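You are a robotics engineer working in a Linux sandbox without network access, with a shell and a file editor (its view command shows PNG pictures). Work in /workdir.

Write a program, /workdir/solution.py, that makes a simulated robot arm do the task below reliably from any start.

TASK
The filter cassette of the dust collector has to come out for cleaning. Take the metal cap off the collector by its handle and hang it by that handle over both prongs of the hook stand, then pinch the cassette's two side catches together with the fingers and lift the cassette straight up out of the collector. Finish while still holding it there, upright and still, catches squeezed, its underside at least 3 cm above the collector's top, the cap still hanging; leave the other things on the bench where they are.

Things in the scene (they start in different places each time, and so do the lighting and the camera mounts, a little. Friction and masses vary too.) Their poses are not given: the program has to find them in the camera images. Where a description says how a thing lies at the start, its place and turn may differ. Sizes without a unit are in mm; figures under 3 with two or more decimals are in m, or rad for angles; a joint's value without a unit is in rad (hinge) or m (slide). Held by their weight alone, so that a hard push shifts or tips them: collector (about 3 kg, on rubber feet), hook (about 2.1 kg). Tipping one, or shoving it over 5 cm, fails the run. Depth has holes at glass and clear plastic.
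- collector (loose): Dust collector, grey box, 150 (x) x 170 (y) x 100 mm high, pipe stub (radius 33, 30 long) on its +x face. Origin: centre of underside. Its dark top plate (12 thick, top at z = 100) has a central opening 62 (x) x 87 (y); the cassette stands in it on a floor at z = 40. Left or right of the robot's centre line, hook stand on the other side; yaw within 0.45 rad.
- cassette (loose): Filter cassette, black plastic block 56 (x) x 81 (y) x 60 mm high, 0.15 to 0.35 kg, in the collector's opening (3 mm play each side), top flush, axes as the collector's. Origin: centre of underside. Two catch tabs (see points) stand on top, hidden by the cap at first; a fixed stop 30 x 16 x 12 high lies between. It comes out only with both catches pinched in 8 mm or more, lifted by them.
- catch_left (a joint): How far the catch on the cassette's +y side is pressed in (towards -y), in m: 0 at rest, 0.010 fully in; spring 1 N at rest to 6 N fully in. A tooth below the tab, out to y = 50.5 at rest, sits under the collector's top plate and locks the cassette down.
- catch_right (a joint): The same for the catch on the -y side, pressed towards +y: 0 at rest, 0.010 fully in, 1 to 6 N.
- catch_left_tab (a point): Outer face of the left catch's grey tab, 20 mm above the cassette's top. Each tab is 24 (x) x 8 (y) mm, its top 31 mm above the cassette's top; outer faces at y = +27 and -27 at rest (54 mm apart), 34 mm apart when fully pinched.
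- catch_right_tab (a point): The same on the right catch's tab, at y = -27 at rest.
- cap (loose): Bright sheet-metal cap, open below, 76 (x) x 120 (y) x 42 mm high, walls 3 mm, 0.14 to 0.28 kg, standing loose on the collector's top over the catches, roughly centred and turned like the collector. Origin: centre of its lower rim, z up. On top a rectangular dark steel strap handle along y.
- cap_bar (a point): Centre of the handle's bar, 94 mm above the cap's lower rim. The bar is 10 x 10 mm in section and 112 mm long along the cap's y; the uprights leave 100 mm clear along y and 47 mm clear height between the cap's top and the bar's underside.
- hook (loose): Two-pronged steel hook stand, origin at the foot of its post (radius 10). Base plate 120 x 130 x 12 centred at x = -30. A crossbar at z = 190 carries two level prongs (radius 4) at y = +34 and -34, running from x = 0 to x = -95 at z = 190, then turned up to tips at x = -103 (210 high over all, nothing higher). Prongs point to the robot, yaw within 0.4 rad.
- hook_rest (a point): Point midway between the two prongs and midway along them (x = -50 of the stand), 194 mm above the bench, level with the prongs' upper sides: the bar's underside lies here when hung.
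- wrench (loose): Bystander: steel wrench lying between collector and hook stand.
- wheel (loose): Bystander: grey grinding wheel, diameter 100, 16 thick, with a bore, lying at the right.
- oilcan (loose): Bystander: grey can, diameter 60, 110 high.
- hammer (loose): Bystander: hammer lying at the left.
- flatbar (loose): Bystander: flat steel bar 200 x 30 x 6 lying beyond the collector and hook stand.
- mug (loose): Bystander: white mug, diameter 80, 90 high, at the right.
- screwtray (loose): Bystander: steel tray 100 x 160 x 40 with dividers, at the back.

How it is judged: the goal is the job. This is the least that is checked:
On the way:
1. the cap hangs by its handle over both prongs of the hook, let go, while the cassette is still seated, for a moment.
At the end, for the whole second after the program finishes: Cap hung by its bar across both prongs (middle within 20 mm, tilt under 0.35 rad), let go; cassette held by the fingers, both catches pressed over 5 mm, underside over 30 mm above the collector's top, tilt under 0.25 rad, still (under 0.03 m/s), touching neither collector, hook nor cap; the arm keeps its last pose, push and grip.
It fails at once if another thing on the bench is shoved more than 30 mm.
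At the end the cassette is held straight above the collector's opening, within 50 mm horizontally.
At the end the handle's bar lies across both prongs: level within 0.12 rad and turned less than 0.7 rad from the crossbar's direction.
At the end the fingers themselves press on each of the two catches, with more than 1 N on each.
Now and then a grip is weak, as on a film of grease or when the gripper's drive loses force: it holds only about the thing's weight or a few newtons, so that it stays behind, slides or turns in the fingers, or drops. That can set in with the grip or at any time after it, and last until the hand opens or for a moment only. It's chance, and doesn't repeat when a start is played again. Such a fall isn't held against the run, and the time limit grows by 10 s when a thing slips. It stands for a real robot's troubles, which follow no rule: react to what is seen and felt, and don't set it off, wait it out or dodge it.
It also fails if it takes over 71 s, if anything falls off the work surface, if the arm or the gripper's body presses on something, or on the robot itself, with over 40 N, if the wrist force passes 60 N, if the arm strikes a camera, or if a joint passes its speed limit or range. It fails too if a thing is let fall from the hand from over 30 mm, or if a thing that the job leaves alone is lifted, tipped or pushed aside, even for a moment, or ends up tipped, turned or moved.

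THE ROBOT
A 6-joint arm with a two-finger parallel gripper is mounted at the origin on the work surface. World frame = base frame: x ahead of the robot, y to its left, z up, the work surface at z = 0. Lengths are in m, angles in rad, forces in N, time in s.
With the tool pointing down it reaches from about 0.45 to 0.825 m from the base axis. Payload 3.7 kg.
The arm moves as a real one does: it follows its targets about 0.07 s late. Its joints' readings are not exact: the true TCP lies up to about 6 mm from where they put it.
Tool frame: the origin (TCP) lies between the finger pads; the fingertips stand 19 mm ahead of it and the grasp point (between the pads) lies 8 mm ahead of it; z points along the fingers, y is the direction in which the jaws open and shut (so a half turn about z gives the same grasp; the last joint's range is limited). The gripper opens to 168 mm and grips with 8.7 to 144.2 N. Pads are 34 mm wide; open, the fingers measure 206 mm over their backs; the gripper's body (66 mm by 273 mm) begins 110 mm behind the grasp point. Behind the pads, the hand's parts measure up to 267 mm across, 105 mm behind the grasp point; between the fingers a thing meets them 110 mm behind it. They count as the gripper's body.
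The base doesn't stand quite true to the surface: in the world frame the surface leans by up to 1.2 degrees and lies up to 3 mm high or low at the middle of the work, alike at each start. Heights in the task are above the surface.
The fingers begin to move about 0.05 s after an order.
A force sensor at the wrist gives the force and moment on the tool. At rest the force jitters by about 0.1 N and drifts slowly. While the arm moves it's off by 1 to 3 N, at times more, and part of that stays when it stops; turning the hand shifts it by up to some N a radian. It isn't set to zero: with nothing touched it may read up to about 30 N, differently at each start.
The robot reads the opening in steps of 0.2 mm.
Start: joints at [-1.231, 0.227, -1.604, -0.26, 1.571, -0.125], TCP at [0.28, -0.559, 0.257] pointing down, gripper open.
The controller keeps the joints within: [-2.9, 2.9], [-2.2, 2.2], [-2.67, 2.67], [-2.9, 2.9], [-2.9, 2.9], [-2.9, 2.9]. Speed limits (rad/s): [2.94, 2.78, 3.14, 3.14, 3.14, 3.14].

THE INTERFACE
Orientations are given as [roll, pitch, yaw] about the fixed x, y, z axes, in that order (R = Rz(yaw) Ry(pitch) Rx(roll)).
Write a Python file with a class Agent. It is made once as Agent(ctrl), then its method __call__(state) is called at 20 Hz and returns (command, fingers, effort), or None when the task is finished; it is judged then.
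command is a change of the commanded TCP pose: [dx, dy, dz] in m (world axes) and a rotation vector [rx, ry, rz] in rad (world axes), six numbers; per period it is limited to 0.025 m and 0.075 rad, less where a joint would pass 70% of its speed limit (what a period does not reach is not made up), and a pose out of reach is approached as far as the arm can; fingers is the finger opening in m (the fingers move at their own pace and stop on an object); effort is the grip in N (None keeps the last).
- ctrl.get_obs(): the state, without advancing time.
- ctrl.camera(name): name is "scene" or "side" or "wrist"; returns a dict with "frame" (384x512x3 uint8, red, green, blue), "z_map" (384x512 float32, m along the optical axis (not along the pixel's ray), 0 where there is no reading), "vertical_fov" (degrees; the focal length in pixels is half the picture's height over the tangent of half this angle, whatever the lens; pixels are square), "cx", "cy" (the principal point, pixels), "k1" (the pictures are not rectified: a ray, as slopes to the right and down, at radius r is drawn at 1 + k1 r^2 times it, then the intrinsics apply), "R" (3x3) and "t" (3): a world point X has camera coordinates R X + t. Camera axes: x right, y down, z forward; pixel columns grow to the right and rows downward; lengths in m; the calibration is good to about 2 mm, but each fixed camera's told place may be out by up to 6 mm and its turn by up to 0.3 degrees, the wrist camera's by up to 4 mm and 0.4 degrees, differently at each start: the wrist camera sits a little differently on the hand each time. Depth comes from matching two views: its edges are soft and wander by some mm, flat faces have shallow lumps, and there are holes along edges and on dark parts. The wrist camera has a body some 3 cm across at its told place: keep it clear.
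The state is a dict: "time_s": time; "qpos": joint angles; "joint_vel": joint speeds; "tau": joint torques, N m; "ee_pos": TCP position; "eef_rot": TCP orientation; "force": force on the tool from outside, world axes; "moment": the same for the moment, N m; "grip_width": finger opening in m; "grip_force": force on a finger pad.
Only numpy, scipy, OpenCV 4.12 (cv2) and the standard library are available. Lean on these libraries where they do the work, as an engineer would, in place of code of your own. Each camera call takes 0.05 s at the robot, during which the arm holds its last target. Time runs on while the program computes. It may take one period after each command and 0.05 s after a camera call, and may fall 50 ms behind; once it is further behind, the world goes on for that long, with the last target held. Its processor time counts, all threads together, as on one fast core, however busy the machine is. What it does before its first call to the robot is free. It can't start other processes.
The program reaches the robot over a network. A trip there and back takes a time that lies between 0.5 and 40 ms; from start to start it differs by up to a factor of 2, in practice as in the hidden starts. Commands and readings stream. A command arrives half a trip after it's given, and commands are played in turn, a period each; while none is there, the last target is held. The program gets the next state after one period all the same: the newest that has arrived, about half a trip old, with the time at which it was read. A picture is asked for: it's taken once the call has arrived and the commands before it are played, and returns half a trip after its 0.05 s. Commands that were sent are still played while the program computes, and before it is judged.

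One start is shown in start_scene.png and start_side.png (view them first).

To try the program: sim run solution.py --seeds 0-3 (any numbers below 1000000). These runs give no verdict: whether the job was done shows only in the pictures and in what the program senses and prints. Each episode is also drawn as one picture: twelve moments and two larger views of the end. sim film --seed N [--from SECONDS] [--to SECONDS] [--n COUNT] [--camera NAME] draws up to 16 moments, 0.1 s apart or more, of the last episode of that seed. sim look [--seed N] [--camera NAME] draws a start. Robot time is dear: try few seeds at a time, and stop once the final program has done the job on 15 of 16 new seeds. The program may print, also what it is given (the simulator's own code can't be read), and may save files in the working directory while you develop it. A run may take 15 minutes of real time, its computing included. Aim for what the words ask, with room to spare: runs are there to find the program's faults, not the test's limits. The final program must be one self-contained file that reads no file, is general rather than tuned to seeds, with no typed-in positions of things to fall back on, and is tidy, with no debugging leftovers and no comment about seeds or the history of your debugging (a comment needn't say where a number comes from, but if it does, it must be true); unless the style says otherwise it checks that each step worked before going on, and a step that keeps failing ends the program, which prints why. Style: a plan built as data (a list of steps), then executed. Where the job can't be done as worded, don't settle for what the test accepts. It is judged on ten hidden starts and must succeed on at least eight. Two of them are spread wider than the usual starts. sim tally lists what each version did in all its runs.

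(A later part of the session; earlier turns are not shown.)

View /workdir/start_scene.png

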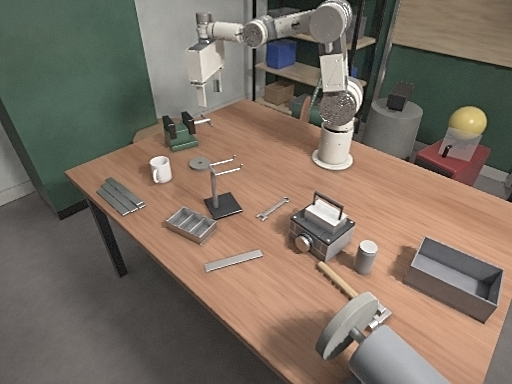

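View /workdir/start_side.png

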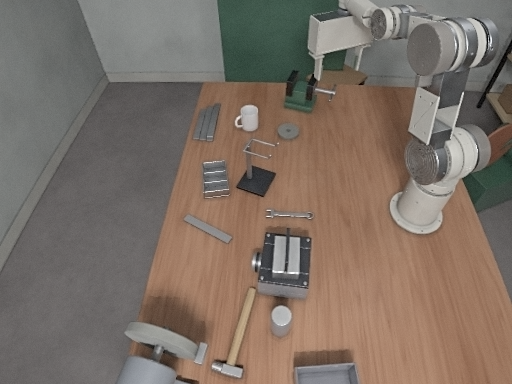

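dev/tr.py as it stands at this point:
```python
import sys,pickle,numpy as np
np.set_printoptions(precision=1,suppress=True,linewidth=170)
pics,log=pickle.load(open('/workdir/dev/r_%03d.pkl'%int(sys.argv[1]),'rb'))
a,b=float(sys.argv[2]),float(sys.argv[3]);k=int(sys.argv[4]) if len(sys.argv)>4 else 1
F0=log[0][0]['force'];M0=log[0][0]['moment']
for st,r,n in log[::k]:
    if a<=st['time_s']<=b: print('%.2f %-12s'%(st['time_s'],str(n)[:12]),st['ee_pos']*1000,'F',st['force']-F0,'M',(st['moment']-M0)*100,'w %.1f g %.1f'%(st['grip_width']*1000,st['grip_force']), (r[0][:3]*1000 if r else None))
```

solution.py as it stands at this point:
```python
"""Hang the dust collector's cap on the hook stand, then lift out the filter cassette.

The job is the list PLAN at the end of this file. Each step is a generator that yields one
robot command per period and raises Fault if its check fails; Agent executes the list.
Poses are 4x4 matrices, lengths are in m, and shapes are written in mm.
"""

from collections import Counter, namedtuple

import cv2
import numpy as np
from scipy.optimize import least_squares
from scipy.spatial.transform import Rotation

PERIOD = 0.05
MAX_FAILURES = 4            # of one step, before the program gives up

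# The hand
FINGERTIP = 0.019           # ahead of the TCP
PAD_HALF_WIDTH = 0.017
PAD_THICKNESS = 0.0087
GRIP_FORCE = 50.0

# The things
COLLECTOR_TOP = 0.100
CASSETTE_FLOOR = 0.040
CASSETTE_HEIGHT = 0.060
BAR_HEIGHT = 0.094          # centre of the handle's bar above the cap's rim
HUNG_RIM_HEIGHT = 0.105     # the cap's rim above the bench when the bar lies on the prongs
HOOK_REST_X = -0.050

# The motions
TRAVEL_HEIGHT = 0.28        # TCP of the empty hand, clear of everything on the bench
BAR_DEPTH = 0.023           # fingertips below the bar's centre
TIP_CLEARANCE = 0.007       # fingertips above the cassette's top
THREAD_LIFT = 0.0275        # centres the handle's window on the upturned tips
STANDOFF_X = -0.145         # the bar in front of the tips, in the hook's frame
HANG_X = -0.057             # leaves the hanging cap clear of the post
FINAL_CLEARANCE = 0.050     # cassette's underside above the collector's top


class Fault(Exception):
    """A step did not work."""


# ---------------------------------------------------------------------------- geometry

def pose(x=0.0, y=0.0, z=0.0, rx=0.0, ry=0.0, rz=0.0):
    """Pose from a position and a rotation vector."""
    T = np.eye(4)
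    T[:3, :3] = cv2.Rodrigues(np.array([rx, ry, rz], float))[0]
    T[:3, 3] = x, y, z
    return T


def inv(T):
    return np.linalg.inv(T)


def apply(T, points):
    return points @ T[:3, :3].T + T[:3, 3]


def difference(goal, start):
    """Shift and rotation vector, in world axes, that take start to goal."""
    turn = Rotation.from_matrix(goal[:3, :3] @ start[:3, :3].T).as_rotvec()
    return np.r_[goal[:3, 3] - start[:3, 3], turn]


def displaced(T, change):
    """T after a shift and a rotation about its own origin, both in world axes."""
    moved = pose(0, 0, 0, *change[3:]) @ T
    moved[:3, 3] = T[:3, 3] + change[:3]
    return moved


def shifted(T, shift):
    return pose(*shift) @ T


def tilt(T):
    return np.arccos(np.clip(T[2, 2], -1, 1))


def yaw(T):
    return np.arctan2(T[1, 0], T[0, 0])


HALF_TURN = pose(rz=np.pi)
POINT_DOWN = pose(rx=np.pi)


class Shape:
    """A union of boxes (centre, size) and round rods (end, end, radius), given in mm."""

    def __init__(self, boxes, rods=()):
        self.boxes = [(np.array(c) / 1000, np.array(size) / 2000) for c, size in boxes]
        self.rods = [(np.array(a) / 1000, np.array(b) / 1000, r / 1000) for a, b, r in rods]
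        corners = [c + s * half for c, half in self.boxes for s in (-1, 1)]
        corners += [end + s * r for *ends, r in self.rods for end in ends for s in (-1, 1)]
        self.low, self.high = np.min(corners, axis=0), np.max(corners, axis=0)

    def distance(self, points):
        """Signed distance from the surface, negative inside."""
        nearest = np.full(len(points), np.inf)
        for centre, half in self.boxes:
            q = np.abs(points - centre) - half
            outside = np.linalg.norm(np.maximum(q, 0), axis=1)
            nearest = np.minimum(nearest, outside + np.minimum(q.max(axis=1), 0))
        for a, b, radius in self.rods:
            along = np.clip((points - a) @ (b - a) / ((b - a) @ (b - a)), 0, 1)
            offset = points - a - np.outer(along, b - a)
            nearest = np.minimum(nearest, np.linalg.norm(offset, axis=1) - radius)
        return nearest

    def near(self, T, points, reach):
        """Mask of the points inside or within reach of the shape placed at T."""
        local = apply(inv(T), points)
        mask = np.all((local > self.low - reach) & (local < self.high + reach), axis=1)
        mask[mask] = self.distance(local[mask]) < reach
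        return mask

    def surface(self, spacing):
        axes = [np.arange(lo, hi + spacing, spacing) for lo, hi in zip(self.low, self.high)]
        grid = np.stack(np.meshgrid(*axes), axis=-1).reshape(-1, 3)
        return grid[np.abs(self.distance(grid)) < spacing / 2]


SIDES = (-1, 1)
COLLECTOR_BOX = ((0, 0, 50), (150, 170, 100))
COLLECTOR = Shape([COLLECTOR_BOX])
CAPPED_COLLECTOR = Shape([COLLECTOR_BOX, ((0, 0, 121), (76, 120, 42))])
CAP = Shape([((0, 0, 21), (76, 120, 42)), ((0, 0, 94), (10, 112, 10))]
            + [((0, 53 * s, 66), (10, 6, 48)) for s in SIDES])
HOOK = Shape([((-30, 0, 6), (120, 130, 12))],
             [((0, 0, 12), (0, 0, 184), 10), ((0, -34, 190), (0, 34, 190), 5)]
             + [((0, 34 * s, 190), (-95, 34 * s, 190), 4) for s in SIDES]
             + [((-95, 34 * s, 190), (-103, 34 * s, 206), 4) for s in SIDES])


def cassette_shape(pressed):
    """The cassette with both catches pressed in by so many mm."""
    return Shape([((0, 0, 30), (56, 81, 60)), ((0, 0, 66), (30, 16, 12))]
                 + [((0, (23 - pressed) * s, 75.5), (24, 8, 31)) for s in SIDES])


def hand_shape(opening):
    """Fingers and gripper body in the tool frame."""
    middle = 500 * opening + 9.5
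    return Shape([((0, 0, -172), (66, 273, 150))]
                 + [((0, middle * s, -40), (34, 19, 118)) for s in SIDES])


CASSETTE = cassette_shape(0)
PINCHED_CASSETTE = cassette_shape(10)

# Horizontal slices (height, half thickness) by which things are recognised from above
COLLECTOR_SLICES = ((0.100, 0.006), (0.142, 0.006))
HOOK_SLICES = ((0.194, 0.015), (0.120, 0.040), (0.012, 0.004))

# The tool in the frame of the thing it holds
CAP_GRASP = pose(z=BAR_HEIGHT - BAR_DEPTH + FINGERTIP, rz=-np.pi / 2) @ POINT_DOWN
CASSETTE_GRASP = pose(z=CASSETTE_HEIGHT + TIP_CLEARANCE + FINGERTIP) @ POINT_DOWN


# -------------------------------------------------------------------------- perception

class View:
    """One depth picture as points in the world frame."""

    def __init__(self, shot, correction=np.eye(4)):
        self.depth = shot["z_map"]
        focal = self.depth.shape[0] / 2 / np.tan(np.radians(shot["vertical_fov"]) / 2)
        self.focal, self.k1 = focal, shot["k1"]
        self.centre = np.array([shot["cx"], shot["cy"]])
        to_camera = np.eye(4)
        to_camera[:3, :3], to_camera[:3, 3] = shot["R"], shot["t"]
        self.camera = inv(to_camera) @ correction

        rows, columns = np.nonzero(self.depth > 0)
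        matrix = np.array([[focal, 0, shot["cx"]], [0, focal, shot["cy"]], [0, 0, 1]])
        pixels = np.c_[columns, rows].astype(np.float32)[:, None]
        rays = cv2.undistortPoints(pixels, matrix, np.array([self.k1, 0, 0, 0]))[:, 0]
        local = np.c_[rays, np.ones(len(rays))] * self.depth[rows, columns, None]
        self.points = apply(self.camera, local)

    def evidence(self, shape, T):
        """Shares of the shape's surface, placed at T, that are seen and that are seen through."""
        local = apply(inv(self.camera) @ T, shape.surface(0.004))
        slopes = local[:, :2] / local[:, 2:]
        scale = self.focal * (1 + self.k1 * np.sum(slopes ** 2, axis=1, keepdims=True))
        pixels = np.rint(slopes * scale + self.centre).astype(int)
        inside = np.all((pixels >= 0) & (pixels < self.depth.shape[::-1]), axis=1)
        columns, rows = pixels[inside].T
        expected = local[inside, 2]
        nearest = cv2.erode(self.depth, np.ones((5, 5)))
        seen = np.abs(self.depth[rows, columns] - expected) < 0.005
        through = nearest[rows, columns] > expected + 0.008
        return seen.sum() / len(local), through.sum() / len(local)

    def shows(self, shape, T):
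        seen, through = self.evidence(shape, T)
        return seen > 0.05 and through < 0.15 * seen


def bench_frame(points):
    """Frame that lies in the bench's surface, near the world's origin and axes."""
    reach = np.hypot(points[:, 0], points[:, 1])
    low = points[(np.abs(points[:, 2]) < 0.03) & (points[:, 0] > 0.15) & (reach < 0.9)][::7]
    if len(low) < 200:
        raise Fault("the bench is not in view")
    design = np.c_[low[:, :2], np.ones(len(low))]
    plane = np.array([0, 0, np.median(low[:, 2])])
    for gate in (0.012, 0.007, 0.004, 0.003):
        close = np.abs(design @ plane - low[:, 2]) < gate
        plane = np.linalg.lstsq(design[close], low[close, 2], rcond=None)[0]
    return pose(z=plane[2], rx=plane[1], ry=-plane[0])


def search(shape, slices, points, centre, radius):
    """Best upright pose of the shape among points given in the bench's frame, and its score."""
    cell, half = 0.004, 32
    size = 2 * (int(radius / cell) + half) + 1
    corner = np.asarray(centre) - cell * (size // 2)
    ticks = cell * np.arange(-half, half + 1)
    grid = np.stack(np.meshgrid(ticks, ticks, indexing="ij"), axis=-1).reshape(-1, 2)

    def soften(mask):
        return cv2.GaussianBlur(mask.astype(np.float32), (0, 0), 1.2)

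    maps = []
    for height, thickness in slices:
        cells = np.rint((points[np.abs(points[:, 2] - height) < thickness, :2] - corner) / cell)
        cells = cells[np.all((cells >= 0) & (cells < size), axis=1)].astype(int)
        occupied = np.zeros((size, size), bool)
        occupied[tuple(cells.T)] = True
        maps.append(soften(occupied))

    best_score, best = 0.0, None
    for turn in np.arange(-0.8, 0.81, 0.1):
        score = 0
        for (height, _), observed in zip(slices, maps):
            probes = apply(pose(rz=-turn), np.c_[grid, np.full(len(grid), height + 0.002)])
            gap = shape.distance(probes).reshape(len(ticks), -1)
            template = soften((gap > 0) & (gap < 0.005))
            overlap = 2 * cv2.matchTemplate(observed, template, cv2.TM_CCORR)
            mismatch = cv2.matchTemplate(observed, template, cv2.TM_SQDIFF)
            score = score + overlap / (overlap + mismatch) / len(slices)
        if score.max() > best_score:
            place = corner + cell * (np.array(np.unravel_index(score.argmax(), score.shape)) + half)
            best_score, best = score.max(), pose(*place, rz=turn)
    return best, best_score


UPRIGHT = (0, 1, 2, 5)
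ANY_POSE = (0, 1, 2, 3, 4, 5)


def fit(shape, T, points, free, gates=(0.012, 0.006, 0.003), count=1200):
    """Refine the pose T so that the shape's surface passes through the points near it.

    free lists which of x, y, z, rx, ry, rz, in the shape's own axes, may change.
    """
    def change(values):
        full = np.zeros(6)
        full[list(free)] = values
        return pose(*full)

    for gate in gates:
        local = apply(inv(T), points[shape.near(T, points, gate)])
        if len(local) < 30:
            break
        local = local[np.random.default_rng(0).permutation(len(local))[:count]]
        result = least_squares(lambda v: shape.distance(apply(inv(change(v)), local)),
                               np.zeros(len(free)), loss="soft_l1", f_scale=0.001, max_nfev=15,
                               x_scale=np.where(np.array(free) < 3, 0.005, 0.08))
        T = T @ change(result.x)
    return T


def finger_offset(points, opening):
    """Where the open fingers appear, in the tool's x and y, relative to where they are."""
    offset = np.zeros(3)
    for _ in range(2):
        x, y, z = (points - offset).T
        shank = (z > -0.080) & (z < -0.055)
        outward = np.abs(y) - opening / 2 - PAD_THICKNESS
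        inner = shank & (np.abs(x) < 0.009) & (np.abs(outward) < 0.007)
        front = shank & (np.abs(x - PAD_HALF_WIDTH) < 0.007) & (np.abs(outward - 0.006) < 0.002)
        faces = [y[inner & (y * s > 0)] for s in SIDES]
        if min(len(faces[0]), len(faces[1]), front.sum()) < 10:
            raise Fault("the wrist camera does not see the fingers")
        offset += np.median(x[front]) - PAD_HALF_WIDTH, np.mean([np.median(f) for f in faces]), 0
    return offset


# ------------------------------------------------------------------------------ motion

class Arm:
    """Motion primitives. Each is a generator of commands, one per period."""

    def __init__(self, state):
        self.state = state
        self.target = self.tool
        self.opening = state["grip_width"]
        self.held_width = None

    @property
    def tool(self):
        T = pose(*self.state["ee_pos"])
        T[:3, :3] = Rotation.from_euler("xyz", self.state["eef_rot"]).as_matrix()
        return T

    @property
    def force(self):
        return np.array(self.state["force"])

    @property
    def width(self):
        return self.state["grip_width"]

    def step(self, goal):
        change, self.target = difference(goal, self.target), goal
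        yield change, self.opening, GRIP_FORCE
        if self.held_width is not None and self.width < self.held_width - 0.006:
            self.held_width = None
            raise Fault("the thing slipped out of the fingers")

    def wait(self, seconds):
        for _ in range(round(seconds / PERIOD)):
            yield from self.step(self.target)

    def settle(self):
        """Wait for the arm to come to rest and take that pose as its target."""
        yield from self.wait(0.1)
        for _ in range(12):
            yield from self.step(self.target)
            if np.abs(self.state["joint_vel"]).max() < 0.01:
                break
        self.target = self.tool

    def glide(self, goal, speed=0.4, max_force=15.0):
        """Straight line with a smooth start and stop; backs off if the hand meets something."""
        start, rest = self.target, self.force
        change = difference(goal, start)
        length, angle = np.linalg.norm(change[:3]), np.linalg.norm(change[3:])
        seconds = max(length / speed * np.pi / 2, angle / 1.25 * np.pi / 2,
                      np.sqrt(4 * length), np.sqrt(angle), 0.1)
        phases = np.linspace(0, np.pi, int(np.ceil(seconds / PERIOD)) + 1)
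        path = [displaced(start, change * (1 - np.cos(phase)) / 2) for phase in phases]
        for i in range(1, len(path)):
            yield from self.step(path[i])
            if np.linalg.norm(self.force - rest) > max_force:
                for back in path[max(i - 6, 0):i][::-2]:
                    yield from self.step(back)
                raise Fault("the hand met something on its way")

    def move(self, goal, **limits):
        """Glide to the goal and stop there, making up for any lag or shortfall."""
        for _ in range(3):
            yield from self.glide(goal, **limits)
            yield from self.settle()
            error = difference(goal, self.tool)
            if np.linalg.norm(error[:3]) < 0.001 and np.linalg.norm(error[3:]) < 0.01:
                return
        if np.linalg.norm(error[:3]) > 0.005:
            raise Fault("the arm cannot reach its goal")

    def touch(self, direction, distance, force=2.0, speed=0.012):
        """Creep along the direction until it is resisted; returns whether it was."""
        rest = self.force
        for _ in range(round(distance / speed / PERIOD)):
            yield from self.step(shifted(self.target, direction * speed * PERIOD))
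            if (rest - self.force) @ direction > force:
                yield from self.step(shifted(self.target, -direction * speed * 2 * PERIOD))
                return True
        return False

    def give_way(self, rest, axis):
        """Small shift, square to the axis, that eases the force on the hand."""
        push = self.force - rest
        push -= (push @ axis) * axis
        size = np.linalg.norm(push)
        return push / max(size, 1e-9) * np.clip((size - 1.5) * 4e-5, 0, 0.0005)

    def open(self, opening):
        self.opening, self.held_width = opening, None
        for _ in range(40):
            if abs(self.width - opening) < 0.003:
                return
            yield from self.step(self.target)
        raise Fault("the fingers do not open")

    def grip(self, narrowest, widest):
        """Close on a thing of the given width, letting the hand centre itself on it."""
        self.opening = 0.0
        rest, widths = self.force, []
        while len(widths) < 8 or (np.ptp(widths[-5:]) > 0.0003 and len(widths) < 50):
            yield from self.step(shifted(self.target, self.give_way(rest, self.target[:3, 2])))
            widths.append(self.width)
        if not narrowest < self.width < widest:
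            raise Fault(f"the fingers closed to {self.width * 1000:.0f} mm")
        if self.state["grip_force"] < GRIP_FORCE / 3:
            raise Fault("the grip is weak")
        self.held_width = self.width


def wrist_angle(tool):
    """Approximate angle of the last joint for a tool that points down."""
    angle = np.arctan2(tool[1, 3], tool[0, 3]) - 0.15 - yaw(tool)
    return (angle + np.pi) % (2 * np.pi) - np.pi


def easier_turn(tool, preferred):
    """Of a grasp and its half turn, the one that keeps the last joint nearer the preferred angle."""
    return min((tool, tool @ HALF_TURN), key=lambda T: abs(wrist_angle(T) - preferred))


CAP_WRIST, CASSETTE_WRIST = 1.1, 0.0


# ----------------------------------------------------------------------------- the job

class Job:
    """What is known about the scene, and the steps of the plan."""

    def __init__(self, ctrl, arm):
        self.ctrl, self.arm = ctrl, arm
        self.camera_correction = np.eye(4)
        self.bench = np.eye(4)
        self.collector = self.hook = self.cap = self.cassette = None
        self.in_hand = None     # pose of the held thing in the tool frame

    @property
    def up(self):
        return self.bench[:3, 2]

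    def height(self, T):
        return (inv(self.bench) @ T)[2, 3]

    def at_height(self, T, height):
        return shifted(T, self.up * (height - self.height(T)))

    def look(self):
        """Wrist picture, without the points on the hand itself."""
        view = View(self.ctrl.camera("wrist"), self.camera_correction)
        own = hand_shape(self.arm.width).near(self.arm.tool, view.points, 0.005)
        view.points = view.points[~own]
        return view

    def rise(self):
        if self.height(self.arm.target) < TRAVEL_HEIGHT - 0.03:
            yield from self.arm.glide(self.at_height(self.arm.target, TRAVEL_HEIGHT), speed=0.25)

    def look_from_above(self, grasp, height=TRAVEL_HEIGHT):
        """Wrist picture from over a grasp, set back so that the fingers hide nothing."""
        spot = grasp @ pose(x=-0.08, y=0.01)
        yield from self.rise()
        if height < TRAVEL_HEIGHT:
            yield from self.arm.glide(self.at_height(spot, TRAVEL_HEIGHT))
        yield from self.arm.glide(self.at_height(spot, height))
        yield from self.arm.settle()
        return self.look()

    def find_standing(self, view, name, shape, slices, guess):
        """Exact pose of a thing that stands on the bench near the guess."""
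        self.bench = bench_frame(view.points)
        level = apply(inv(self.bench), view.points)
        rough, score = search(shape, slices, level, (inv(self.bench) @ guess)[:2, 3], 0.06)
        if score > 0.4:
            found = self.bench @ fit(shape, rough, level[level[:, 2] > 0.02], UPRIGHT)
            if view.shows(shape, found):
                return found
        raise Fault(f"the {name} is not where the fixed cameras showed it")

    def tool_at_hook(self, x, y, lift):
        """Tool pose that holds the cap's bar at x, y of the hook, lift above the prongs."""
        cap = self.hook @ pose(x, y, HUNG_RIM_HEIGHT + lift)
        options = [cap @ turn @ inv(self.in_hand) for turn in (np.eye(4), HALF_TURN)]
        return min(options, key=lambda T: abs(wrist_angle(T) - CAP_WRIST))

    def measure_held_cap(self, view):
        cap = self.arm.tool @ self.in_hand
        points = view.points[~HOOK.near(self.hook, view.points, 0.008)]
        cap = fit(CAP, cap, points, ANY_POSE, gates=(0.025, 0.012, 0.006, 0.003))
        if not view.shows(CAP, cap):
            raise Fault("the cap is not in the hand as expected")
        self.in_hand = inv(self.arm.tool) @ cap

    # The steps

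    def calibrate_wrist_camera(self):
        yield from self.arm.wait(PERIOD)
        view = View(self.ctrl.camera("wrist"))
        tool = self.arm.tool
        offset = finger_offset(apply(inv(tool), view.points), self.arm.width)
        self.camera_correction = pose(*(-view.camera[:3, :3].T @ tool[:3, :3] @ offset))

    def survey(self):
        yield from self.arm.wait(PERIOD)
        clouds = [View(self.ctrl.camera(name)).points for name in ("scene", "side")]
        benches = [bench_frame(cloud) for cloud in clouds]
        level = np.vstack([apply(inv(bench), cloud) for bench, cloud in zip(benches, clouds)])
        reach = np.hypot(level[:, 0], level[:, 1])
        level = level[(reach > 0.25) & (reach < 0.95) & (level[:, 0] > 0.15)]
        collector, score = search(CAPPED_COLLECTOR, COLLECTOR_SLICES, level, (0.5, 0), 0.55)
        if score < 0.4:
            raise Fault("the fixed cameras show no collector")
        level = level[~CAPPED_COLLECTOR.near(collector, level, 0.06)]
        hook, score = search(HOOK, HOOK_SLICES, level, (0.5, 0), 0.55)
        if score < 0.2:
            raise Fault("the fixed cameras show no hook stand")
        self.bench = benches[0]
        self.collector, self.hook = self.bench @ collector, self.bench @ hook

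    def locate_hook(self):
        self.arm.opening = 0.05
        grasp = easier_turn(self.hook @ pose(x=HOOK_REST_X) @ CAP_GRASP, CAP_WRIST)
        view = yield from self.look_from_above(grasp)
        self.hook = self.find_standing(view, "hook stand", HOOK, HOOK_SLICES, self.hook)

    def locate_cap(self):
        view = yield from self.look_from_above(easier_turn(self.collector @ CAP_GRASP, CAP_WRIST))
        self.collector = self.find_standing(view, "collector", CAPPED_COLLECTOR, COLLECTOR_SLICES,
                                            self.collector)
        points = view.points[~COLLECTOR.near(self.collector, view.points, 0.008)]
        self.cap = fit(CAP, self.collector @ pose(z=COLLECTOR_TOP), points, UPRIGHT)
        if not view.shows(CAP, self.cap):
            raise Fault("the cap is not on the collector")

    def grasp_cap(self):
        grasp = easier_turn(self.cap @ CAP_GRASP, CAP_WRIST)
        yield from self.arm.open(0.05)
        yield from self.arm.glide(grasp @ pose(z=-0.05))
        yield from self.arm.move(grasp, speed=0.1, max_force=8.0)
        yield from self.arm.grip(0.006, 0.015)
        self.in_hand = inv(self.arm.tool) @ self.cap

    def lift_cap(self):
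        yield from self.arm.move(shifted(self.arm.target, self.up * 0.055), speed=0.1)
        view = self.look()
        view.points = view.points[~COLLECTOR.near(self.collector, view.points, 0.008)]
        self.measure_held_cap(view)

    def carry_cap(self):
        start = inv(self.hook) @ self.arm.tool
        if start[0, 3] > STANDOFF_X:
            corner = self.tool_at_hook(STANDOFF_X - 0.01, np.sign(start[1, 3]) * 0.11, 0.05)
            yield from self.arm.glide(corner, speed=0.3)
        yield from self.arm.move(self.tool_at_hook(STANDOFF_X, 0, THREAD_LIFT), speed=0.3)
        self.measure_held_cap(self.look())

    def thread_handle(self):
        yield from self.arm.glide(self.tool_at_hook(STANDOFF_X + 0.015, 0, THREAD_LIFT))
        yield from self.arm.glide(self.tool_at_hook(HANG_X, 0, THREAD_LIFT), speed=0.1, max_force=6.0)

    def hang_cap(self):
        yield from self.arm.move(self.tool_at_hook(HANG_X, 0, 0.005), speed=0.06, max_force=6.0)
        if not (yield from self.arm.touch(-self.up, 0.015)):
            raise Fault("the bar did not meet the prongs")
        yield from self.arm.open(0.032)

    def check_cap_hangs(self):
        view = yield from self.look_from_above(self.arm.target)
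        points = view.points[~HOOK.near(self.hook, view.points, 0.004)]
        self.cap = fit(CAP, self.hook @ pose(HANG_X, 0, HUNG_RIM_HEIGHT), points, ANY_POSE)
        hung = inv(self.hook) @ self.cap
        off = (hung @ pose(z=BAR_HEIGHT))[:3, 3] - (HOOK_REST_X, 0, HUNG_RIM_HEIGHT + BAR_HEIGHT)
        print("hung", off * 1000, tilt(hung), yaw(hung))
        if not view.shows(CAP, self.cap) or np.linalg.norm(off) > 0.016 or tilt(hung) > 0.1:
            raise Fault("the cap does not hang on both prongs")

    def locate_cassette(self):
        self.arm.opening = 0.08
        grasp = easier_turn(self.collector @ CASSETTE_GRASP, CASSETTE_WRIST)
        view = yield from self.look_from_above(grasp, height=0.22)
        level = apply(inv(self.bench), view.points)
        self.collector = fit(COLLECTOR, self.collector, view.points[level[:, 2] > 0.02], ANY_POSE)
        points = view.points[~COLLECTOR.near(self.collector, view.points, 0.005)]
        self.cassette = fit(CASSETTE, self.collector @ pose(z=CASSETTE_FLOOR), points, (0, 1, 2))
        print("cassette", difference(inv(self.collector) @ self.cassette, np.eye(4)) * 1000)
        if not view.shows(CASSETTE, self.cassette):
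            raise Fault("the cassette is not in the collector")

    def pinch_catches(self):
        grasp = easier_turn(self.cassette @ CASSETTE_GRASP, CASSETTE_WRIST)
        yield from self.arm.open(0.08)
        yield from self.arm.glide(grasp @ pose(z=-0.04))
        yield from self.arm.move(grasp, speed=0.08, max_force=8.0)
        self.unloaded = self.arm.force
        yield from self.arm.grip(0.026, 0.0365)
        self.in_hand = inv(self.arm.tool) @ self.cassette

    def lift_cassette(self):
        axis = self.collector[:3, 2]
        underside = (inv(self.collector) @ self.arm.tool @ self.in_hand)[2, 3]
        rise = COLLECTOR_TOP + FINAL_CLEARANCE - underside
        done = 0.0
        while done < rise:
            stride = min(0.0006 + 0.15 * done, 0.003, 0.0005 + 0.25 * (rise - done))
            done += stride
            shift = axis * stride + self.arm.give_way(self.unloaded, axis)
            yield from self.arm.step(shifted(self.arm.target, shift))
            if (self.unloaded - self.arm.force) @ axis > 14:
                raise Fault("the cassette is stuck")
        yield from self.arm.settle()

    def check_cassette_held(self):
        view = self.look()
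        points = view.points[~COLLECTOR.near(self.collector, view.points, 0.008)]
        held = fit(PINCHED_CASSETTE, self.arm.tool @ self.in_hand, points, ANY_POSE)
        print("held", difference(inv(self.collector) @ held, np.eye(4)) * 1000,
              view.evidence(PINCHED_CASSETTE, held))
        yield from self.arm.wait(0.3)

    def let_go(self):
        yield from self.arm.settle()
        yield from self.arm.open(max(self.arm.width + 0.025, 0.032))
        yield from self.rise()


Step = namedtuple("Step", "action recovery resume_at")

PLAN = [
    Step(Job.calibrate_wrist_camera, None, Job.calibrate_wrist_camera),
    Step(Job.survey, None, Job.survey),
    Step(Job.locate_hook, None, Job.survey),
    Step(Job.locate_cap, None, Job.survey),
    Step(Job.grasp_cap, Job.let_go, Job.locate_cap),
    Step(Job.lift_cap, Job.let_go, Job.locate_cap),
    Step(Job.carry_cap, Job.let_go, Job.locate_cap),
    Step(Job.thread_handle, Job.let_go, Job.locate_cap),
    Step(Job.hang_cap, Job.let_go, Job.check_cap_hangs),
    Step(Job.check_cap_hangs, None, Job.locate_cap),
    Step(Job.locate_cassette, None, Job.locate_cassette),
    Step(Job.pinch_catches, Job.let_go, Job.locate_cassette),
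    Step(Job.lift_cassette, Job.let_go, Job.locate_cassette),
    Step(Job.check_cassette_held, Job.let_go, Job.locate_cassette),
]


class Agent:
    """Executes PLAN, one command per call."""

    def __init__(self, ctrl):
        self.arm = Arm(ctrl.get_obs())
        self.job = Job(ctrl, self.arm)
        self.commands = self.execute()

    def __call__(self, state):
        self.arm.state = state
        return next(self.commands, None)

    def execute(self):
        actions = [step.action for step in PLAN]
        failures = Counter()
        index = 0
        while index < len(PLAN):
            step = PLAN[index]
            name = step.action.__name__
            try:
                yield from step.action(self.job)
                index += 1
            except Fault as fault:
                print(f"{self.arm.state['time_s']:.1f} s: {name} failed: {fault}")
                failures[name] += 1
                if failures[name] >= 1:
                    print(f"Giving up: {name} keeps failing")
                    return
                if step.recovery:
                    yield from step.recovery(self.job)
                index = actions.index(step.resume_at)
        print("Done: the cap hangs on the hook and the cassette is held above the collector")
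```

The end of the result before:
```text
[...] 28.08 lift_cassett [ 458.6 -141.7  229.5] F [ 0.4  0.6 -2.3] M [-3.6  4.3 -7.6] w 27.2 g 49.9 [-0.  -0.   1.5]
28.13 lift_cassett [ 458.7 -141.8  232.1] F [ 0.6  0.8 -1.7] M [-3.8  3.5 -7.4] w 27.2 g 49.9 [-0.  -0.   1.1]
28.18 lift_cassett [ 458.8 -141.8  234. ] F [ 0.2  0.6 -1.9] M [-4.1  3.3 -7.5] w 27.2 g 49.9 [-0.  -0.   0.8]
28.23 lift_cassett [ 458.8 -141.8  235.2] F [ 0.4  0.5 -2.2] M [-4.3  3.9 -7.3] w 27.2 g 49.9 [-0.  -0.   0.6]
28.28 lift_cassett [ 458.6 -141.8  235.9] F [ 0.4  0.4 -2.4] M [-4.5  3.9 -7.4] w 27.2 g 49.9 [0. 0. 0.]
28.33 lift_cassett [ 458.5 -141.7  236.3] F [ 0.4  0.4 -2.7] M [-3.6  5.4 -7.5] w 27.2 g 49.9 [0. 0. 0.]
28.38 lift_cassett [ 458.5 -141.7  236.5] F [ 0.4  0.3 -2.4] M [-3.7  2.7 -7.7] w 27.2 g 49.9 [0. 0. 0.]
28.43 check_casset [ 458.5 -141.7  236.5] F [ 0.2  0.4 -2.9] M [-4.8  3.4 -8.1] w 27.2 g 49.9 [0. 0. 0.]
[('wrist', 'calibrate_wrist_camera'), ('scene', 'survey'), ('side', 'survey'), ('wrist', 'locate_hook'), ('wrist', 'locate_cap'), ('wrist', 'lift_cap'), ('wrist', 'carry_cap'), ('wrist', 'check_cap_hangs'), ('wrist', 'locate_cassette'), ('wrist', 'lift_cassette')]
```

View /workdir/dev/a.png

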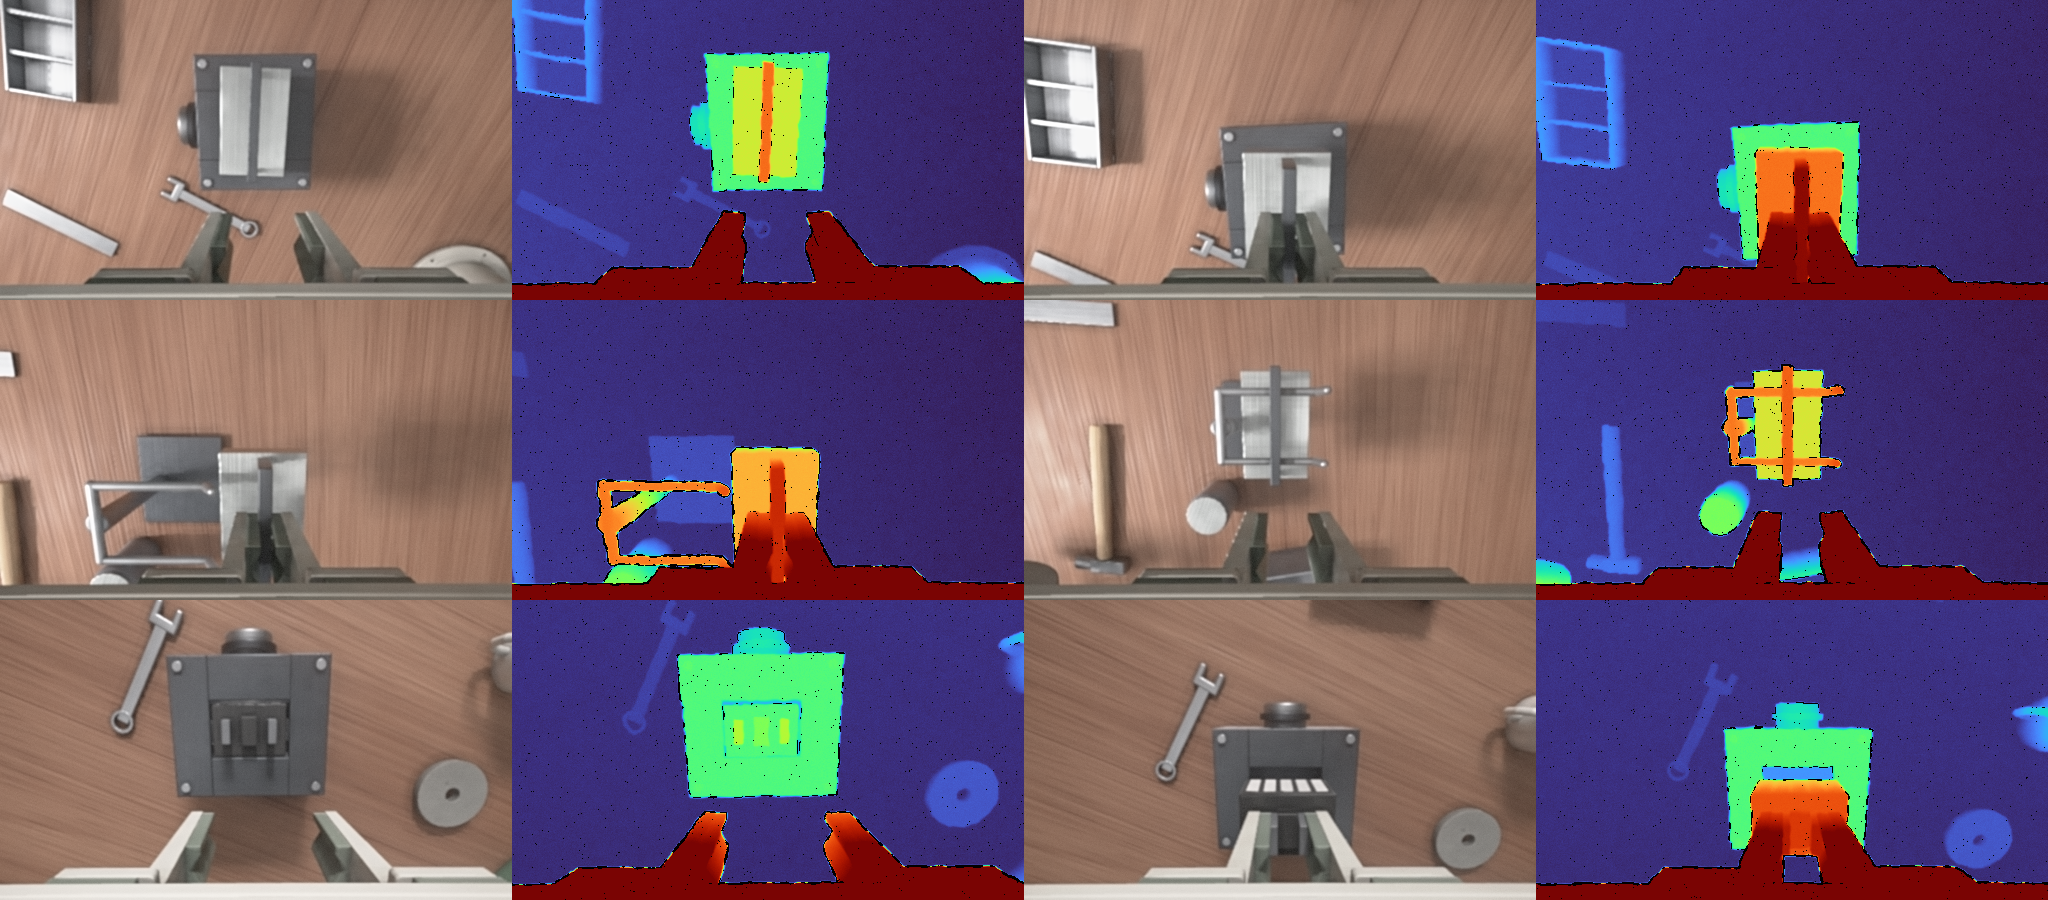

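```bash
cd /workdir; python3 - <<'E'
s=open('solution.py').read()
def rep(a,b,n=1):
    global s
    assert s.count(a)>=1,a
    s=s.replace(a,b)
rep("from collections import Counter, namedtuple\n","from collections import Counter, namedtuple\nfrom contextlib import suppress\nfrom functools import cached_property\n")
rep("from scipy.optimize","from scipy import ndimage\nfrom scipy.optimize")
rep("GRIP_FORCE = 50.0","GRIP_FORCE = 45.0")
rep('''            along = np.clip((points - a) @ (b - a) / ((b - a) @ (b - a)), 0, 1)
            offset = points - a - np.outer(along, b - a)
            nearest = np.minimum(nearest, np.linalg.norm(offset, axis=1) - radius)
''','''            length = np.linalg.norm(b - a)
            offset, axis = points - (a + b) / 2, (b - a) / length
            along = offset @ axis
            side = np.linalg.norm(offset - np.outer(along, axis), axis=1) - radius
            end = np.abs(along) - length / 2
            outside = np.hypot(np.maximum(side, 0), np.maximum(end, 0))
            nearest = np.minimum(nearest, outside + np.minimum(np.maximum(side, end), 0))
''')
rep('''    def surface(self, spacing):
        axes = [np.arange(lo, hi + spacing, spacing) for lo, hi in zip(self.low, self.high)]
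        grid = np.stack(np.meshgrid(*axes), axis=-1).reshape(-1, 3)
        return grid[np.abs(self.distance(grid)) < spacing / 2]
''','''    @cached_property
    def surface(self):
        """Points 4 mm apart on the top and sides."""
        axes = [np.arange(lo, hi + 0.004, 0.004) for lo, hi in zip(self.low, self.high)]
        grid = np.stack(np.meshgrid(*axes), axis=-1).reshape(-1, 3)
        return grid[(np.abs(self.distance(grid)) < 0.0021) & (grid[:, 2] > 0.002)]
''')
rep("shape.surface(0.004)","shape.surface")
rep('''COLLECTOR = Shape([COLLECTOR_BOX])
CAPPED_COLLECTOR = Shape([COLLECTOR_BOX, ((0, 0, 121), (76, 120, 42))])''','''PIPE_STUB = ((70, 0, 50), (105, 0, 50), 33)
COLLECTOR = Shape([COLLECTOR_BOX], [PIPE_STUB])
CAPPED_COLLECTOR = Shape([COLLECTOR_BOX, ((0, 0, 121), (76, 120, 42))], [PIPE_STUB])''')
rep("[((0, 0, 12), (0, 0, 184), 10), ((0, -34, 190), (0, 34, 190), 5)]","[((0, 0, 12), (0, 0, 190), 10), ((0, -38, 190), (0, 38, 190), 5)]")
rep("(-103, 34 * s, 206)","(-104, 34 * s, 208)")
rep('''        local = apply(inv(T), points[shape.near(T, points, gate)])
        if len(local) < 30:''','''        local = apply(inv(T), points[shape.near(T, points, gate)])
        local = local[shape.distance(local) > -gate]
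        if len(local) < 30:''')
rep('''def finger_offset(''','''def clusters(points):
    """Groups of points that hang together as seen from above, without the stray ones."""
    if len(points) == 0:
        return []
    cells = tuple(((points[:, :2] - points[:, :2].min(axis=0)) / 0.006).astype(int).T)
    counts = np.zeros(np.max(cells, axis=1) + 1)
    np.add.at(counts, cells, 1)
    dense = counts >= 5
    labels, count = ndimage.label(ndimage.binary_dilation(dense))
    labels = (labels * dense)[cells]
    groups = [points[labels == label] for label in range(1, count + 1)]
    return [group for group in groups if len(group) > 150]


def resting_poses(shape, group, tips):
    """Rough poses of a shape, tipped in each of the given ways, that cover a group of points."""
    angle = np.radians(cv2.minAreaRect(np.float32(group[:, :2] * 1000))[2])
    for tip in tips:
        for quarter in range(4):
            turn = pose(rz=angle + quarter * np.pi / 2) @ tip
            model = apply(turn, shape.surface)
            model = model[np.argsort(-model[:, 2])]
            _, highest = np.unique(np.rint(model[:, :2] / 0.005), axis=0, return_index=True)
            yield shifted(turn, group.mean(axis=0) - model[highest].mean(axis=0))


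def best_fit(view, shape, guesses, points):
    """The fitted guess that the picture supports best, or None if it supports none."""
    def support(T):
        seen, through = view.evidence(shape, T)
        return seen - 4 * through

    rough = [fit(shape, T, points, ANY_POSE, gates=(0.025, 0.008), count=150) for T in guesses]
    if rough:
        best = fit(shape, max(rough, key=support), points, ANY_POSE)
        if view.shows(shape, best):
            return best
    return None


def finger_offset(''')
i=s.index("    def grip(self"); j=s.index("def wrist_angle")
s=s[:i]+'''    def grip(self, narrowest, widest):
        """Close on a thing of the given width, letting the hand centre itself on it."""
        rest, axis = self.force, self.target[:3, 2]
        for self.opening in (widest, 0.0):
            widths = []
            while len(widths) < 4 or (np.ptp(widths[-3:]) > 0.0005 and len(widths) < 40):
                yield from self.step(shifted(self.target, self.give_way(rest, axis)))
                widths.append(self.width)
        if not narrowest < self.width < widest:
            raise Fault(f"the fingers closed to {self.width * 1000:.0f} mm")
        if self.state["grip_force"] < GRIP_FORCE / 3:
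            raise Fault("the grip is weak")
        self.held_width = self.width


'''+s[j:]
i=s.index("class Job:"); j=s.index("class Agent:")
s=s[:i]+'''class Job:
    """What is known about the scene, and the steps of the plan."""

    def __init__(self, ctrl, arm):
        self.ctrl, self.arm = ctrl, arm
        self.camera_correction = np.eye(4)
        self.bench = np.eye(4)
        self.collector = self.hook = self.cap = self.cassette = None
        self.in_hand = None     # pose of the held thing in the tool frame
        self.unloaded = None    # force reading before the cassette is gripped

    @property
    def up(self):
        return self.bench[:3, 2]

    @property
    def held(self):
        return self.arm.tool @ self.in_hand

    def height(self, T):
        return (inv(self.bench) @ T)[2, 3]

    def at_height(self, T, height):
        return shifted(T, self.up * (height - self.height(T)))

    def look(self):
        """Wrist picture, without the points on the hand itself."""
        view = View(self.ctrl.camera("wrist"), self.camera_correction)
        own = hand_shape(self.arm.width).near(self.arm.tool, view.points, 0.005)
        view.points = view.points[~own]
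        return view

    def loose_points(self, view):
        """Points that stand out from the bench and are on neither collector nor hook stand."""
        points = view.points[apply(inv(self.bench), view.points)[:, 2] > 0.018]
        points = points[~COLLECTOR.near(self.collector, points, 0.005)]
        return points[~HOOK.near(self.hook, points, 0.005)]

    def rise(self):
        if self.height(self.arm.target) < TRAVEL_HEIGHT - 0.03:
            yield from self.arm.glide(self.at_height(self.arm.target, TRAVEL_HEIGHT), speed=0.25)

    def look_from_above(self, grasp, height=TRAVEL_HEIGHT):
        """Picture with the wrist camera straight over a grasp, the hand turned for it."""
        level = self.bench @ pose(*(inv(self.bench) @ grasp)[:2, 3], rz=yaw(grasp)) @ POINT_DOWN
        spot = level @ pose(x=-0.08, y=0.01)
        yield from self.rise()
        if height < TRAVEL_HEIGHT:
            yield from self.arm.glide(self.at_height(spot, TRAVEL_HEIGHT))
        yield from self.arm.glide(self.at_height(spot, height))
        yield from self.arm.settle()
        return self.look()

    def find_standing(self, view, name, shape, slices, guess):
        """Exact pose of a thing that stands on the bench near the guess."""
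        self.bench = bench_frame(view.points)
        level = apply(inv(self.bench), view.points)
        rough, score = search(shape, slices, level, (inv(self.bench) @ guess)[:2, 3], 0.06)
        if score > 0.4:
            found = self.bench @ fit(shape, rough, level[level[:, 2] > 0.02], UPRIGHT)
            if view.shows(shape, found):
                return found
        raise Fault(f"the {name} is not where the fixed cameras showed it")

    def measure_held(self, name, shape):
        """Look how the thing lies in the hand; returns how far it has slid and turned there."""
        view = self.look()
        found = fit(shape, self.held, self.loose_points(view), ANY_POSE,
                    gates=(0.03, 0.012, 0.006, 0.003))
        if not view.shows(shape, found):
            raise Fault(f"the {name} is not in the hand as expected")
        before, self.in_hand = self.in_hand, inv(self.arm.tool) @ found
        change = difference(inv(self.in_hand), inv(before))
        return np.linalg.norm(change[:3]), np.linalg.norm(change[3:])

    def tool_at_hook(self, x, y, lift):
        """Tool pose that holds the cap's bar at x, y of the hook, lift above the prongs."""
        cap = self.hook @ pose(x, y, HUNG_RIM_HEIGHT + lift)
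        options = [cap @ turn @ inv(self.in_hand) for turn in (np.eye(4), HALF_TURN)]
        return min(options, key=lambda T: abs(wrist_angle(T) - CAP_WRIST))

    def bar_from_rest(self):
        """Where the centre of the cap's bar is, relative to its resting place on the hook."""
        bar = (inv(self.hook) @ self.cap @ pose(z=BAR_HEIGHT))[:3, 3]
        return bar - (HOOK_REST_X, 0, HUNG_RIM_HEIGHT + BAR_HEIGHT)

    def cap_on_prongs(self):
        return np.all(np.abs(self.bar_from_rest()) < (0.052, 0.02, 0.02))

    # The steps

    def calibrate_wrist_camera(self):
        yield from self.arm.wait(PERIOD)
        view = View(self.ctrl.camera("wrist"))
        tool = self.arm.tool
        offset = finger_offset(apply(inv(tool), view.points), self.arm.width)
        self.camera_correction = pose(*(-view.camera[:3, :3].T @ tool[:3, :3] @ offset))

    def survey(self):
        yield from self.arm.wait(PERIOD)
        clouds = [View(self.ctrl.camera(name)).points for name in ("scene", "side")]
        benches = [bench_frame(cloud) for cloud in clouds]
        level = np.vstack([apply(inv(bench), cloud) for bench, cloud in zip(benches, clouds)])
        reach = np.hypot(level[:, 0], level[:, 1])
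        level = level[(reach > 0.25) & (reach < 0.95) & (level[:, 0] > 0.15)]
        collector, score = search(CAPPED_COLLECTOR, COLLECTOR_SLICES, level, (0.5, 0), 0.55)
        if score < 0.4:
            raise Fault("the fixed cameras show no collector")
        level = level[~CAPPED_COLLECTOR.near(collector, level, 0.04)]
        hook, score = search(HOOK, HOOK_SLICES, level, (0.5, 0), 0.55)
        if score < 0.2:
            raise Fault("the fixed cameras show no hook stand")
        self.bench = benches[0]
        self.collector, self.hook = self.bench @ collector, self.bench @ hook

    def locate_hook(self):
        self.arm.opening = 0.05
        grasp = easier_turn(self.hook @ pose(x=HOOK_REST_X) @ CAP_GRASP, CAP_WRIST)
        view = yield from self.look_from_above(grasp)
        self.hook = self.find_standing(view, "hook stand", HOOK, HOOK_SLICES, self.hook)

    def locate_collector(self):
        view = yield from self.look_from_above(easier_turn(self.collector @ CAP_GRASP, CAP_WRIST))
        self.collector = self.find_standing(view, "collector", CAPPED_COLLECTOR, COLLECTOR_SLICES,
                                            self.collector)
        self.cap = self.collector @ pose(z=COLLECTOR_TOP)

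    def locate_cap(self):
        view = yield from self.look_from_above(easier_turn(self.cap @ CAP_GRASP, CAP_WRIST))
        points = self.loose_points(view)
        found = best_fit(view, CAP, [self.cap], points)
        if found is None:
            points = points[np.linalg.norm(points[:, :2] - self.cap[:2, 3], axis=1) < 0.25]
            groups = sorted(clusters(points),
                            key=lambda group: np.linalg.norm(group[:, :2].mean(0) - self.cap[:2, 3]))
            for group in groups[:3]:
                found = best_fit(view, CAP, resting_poses(CAP, group, CAP_TIPS), group)
                if found is not None:
                    break
            else:
                raise Fault("the cap is not to be seen")
        self.cap = found
        print("cap", difference(found, np.eye(4)) * 1000, view.evidence(CAP, found))

    def grasp_cap(self):
        if tilt(self.cap) > 0.6:
            raise Fault("the cap has fallen over")
        grasp = easier_turn(self.cap @ CAP_GRASP, CAP_WRIST)
        if hand_shape(0.04).near(grasp, apply(self.hook, HOOK.surface), 0.003).any():
            raise Fault("the hook stand is in the hand's way")
        yield from self.arm.open(0.04)
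        yield from self.arm.glide(grasp @ pose(z=-0.05))
        yield from self.arm.move(grasp, speed=0.1, max_force=8.0)
        yield from self.arm.grip(0.006, 0.015)
        self.in_hand = inv(self.arm.tool) @ self.cap

    def lift_cap(self):
        rise = max(COLLECTOR_TOP + 0.055 - self.height(self.cap), 0.04)
        yield from self.arm.move(shifted(self.arm.target, self.up * rise), speed=0.15)
        slid, turned = self.measure_held("cap", CAP)
        print("slid", slid, turned)
        if slid > 0.006 or turned > 0.15:
            raise Fault("the cap slid in the fingers")

    def carry_cap(self):
        start = inv(self.hook) @ self.arm.tool
        if start[0, 3] > STANDOFF_X and abs(start[1, 3]) > 0.05:
            corner = self.tool_at_hook(STANDOFF_X - 0.01, np.sign(start[1, 3]) * 0.11, 0.05)
            yield from self.arm.glide(corner, speed=0.3)
        yield from self.arm.move(self.tool_at_hook(STANDOFF_X, 0, THREAD_LIFT), speed=0.3)
        print("slid", self.measure_held("cap", CAP))

    def thread_handle(self):
        if not self.cap_on_prongs():
            yield from self.arm.glide(self.tool_at_hook(STANDOFF_X, 0, THREAD_LIFT))
        yield from self.arm.glide(self.tool_at_hook(HANG_X, 0, THREAD_LIFT), speed=0.1, max_force=6.0)

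    def hang_cap(self):
        yield from self.arm.glide(self.tool_at_hook(HANG_X, 0, 0.006), speed=0.05, max_force=6.0)
        if not (yield from self.arm.touch(-self.up, 0.016)):
            raise Fault("the bar did not meet the prongs")
        yield from self.arm.open(0.032)

    def check_cap_hangs(self):
        self.cap = self.hook @ pose(HANG_X, 0, HUNG_RIM_HEIGHT)
        yield from self.locate_cap()
        hung = inv(self.hook) @ self.cap
        print("hung", self.bar_from_rest() * 1000, tilt(hung), yaw(hung))
        if np.any(np.abs(self.bar_from_rest()) > (0.014, 0.01, 0.005)) or tilt(hung) > 0.08:
            raise Fault("the cap does not hang in the middle of both prongs")

    def locate_cassette(self):
        self.arm.opening = 0.08
        grasp = easier_turn(self.collector @ CASSETTE_GRASP, CASSETTE_WRIST)
        view = yield from self.look_from_above(grasp, height=0.24)
        self.bench = bench_frame(view.points)
        standing = view.points[apply(inv(self.bench), view.points)[:, 2] > 0.02]
        self.collector = fit(COLLECTOR, self.collector, standing, ANY_POSE)
        points = self.loose_points(view)
        found = fit(CASSETTE, self.collector @ pose(z=CASSETTE_FLOOR), points, (0, 1, 2))
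        proud = points[CASSETTE.near(self.collector @ pose(z=COLLECTOR_TOP), points, 0.03)]
        if not view.shows(CASSETTE, found) or CASSETTE.near(found, proud, 0.005).mean() < 0.7:
            guesses = [self.collector @ pose(z=z) for z in np.arange(0.05, 0.101, 0.01)]
            found = best_fit(view, CASSETTE, guesses, points)
        if found is None:
            raise Fault("the cassette does not stand in or on the collector")
        self.cassette = found
        print("cassette", difference(inv(self.collector) @ self.cassette, np.eye(4)) * 1000,
              view.evidence(CASSETTE, found), CASSETTE.near(found, proud, 0.005).mean())

    def pinch_catches(self):
        grasp = easier_turn(self.cassette @ CASSETTE_GRASP, CASSETTE_WRIST)
        yield from self.arm.open(0.08)
        yield from self.arm.glide(grasp @ pose(z=-0.04))
        yield from self.arm.move(grasp, speed=0.08, max_force=8.0)
        self.unloaded = self.arm.force
        yield from self.arm.grip(0.023, 0.032)
        self.in_hand = inv(self.arm.tool) @ self.cassette

    def lift_cassette(self):
        axis = self.collector[:3, 2]
        rise = COLLECTOR_TOP + FINAL_CLEARANCE - (inv(self.collector) @ self.held)[2, 3]
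        done = 0.0
        while done < rise:
            stride = min(0.0006 + 0.15 * done, 0.003, 0.0005 + 0.25 * (rise - done))
            done += stride
            shift = axis * stride + self.arm.give_way(self.unloaded, axis)
            yield from self.arm.step(shifted(self.arm.target, shift))
            if (self.unloaded - self.arm.force) @ axis > 14:
                raise Fault("the cassette is stuck")
        yield from self.arm.settle()

    def check_cassette_held(self):
        print("slid", self.measure_held("cassette", PINCHED_CASSETTE))
        print("held", difference(inv(self.collector) @ self.held, np.eye(4)) * 1000)
        yield from self.arm.wait(0.3)

    # The recoveries

    def let_go(self):
        yield from self.arm.settle()
        yield from self.arm.open(max(self.arm.width + 0.025, 0.032))
        yield from self.rise()

    def put_back(self, place):
        """Return the thing to the place it was taken from, if it is still held, and let go."""
        with suppress(Fault):
            yield from self.arm.settle()
            if self.arm.held_width is not None:
                goal = place @ inv(self.in_hand)
                yield from self.arm.glide(self.at_height(goal, self.height(self.arm.target)))
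                yield from self.arm.glide(shifted(goal, self.up * 0.005), speed=0.1, max_force=6.0)
                yield from self.arm.touch(-self.up, 0.015)
        yield from self.let_go()

    def give_up_cap(self):
        if self.arm.held_width is None:
            self.cap = self.held
        yield from self.put_back(self.cap)

    def give_up_cassette(self):
        yield from self.put_back(self.cassette)


Step = namedtuple("Step", "action resume_at recovery skip_if", defaults=(None, None))

PLAN = [
    Step(Job.calibrate_wrist_camera, Job.calibrate_wrist_camera),
    Step(Job.survey, Job.survey),
    Step(Job.locate_hook, Job.survey),
    Step(Job.locate_collector, Job.survey),
    Step(Job.locate_cap, Job.locate_cap),
    Step(Job.grasp_cap, Job.locate_cap, Job.let_go),
    Step(Job.lift_cap, Job.locate_cap, Job.give_up_cap, skip_if=Job.cap_on_prongs),
    Step(Job.carry_cap, Job.locate_cap, Job.give_up_cap, skip_if=Job.cap_on_prongs),
    Step(Job.thread_handle, Job.check_cap_hangs, Job.let_go),
    Step(Job.hang_cap, Job.check_cap_hangs, Job.let_go),
    Step(Job.check_cap_hangs, Job.locate_cap),
    Step(Job.locate_cassette, Job.locate_cassette),
    Step(Job.pinch_catches, Job.locate_cassette, Job.let_go),
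    Step(Job.lift_cassette, Job.locate_cassette, Job.give_up_cassette),
    Step(Job.check_cassette_held, Job.locate_cassette, Job.give_up_cassette),
]


'''+s[j:]
rep('''                yield from step.action(self.job)
''','''                if not (step.skip_if and step.skip_if(self.job)):
                    yield from step.action(self.job)
''')
rep("failures[name] >= 1","failures[name] >= MAX_FAILURES")
rep('''# The tool in the frame''','''# The ways a cap can come to rest: upright, on its side, leaning on its handle, on its end
CAP_TIPS = (pose(), pose(ry=np.pi / 2), pose(ry=2.1), pose(rx=np.pi / 2))

# The tool in the frame''')
open('solution.py','w').write(s)
E
cat > dev/t4.py <<'E'
import sys,time,pickle;sys.path.insert(0,'/workdir')
from solution import *
np.set_printoptions(precision=1,suppress=True,linewidth=150)
def show(T): return None if T is None else np.r_[T[:3,3],Rotation.from_matrix(T[:3,:3]).as_rotvec()]*1000
class C:
    def camera(s,n): return s.p
def setup(k,i):
    pics,log=pickle.load(open('/workdir/dev/r_%03d.pkl'%k,'rb'))
    n,p,st,name,d=pics[i];c=C();c.p=p;j=Job(c,Arm(st));vars(j).update(d)
    def lfa(*a,**k):
        return j.look()
        yield
    j.look_from_above=lfa
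    return j
if __name__=='__main__':
  for k in(0,1):
    j=setup(k,4);list(j.locate_collector());print(show(j.collector));t=time.time();list(j.locate_cap());print(time.time()-t)
    j.cap=j.cap@pose(.06,.1,.05,rz=.5);t=time.time();list(j.locate_cap());print(time.time()-t)
    for i in(5,6):
        j=setup(k,i);print(j.measure_held('cap',CAP))
    j=setup(k,7);list(j.check_cap_hangs())
    j=setup(k,8);list(j.locate_cassette())
    v=j.look();print(show(inv(j.collector)@best_fit(v,CASSETTE,[j.collector@pose(z=z) for z in (.04,.05,.06)],j.loose_points(v))))
    j=setup(k,9);print(j.measure_held('c',PINCHED_CASSETTE))
E
cd dev; OMP_NUM_THREADS=1 python3 t4.py | sed 's/np.float64//g'
```

```text
[ 440.5  144.3    1.8    3.8  -13.7 -415.5]
cap [ 438.7  146.8  101.6    4.2  -11.1 -378.3] ((0.36855862584017923), (0.006348020911127707))
0.135178804397583
cap [ 439.4  147.4  101.6    1.5  -14.4 -387.6] ((0.3704256908140403), (0.008588498879761016))
0.6826977729797363
((0.0012522825093193662), (0.005160569347735549))
((0.0005669922442907107), (0.003259941355677443))
cap [ 501.5 -106.4  106.7    2.2  -15.1  196.6] ((0.2994772218073189), (0.00784167289021658))
hung [-5.3  2.2  0.1] 0.0018363307591055757 0.011667020817080247
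cassette [ 2.8  1.5 40.   0.  -0.  -0. ] ((0.25953259532595324), (0.0)) 1.0
[ 3.2  1.6 40.   1.7 -6.1 12. ]
((0.001959654619704707), (0.00822849277056427))
[ 464.3 -141.8    0.9    3.   -10.2  422.5]
cap [ 465.4 -143.1  100.9    3.2   -7.4  358.3] ((0.3637042569081404), (0.00784167289021658))
0.14310216903686523
cap [ 466.  -143.7  100.9    3.9  -12.6  360.5] ((0.36669156086631816), (0.009708737864077669))
0.7231686115264893
((0.0008176297573972236), (0.002593158029753545))
((0.00014208486633970202), (0.0038036274353153146))
cap [382.3 334.8 105.1   2.9  -7.2 -66.8] ((0.2983569828230022), (0.0018670649738610904))
hung [-5.   2.2  0.2] 0.002273879214716029 5.4846190575752565e-06
cassette [-0.2  0.5 40.   0.  -0.   0. ] ((0.26691266912669126), (0.003075030750307503)) 1.0
[-0.7  0.7 40.   2.5  6.4 -1.5]
((0.0009146153820962146), (0.004976274289008598))
```

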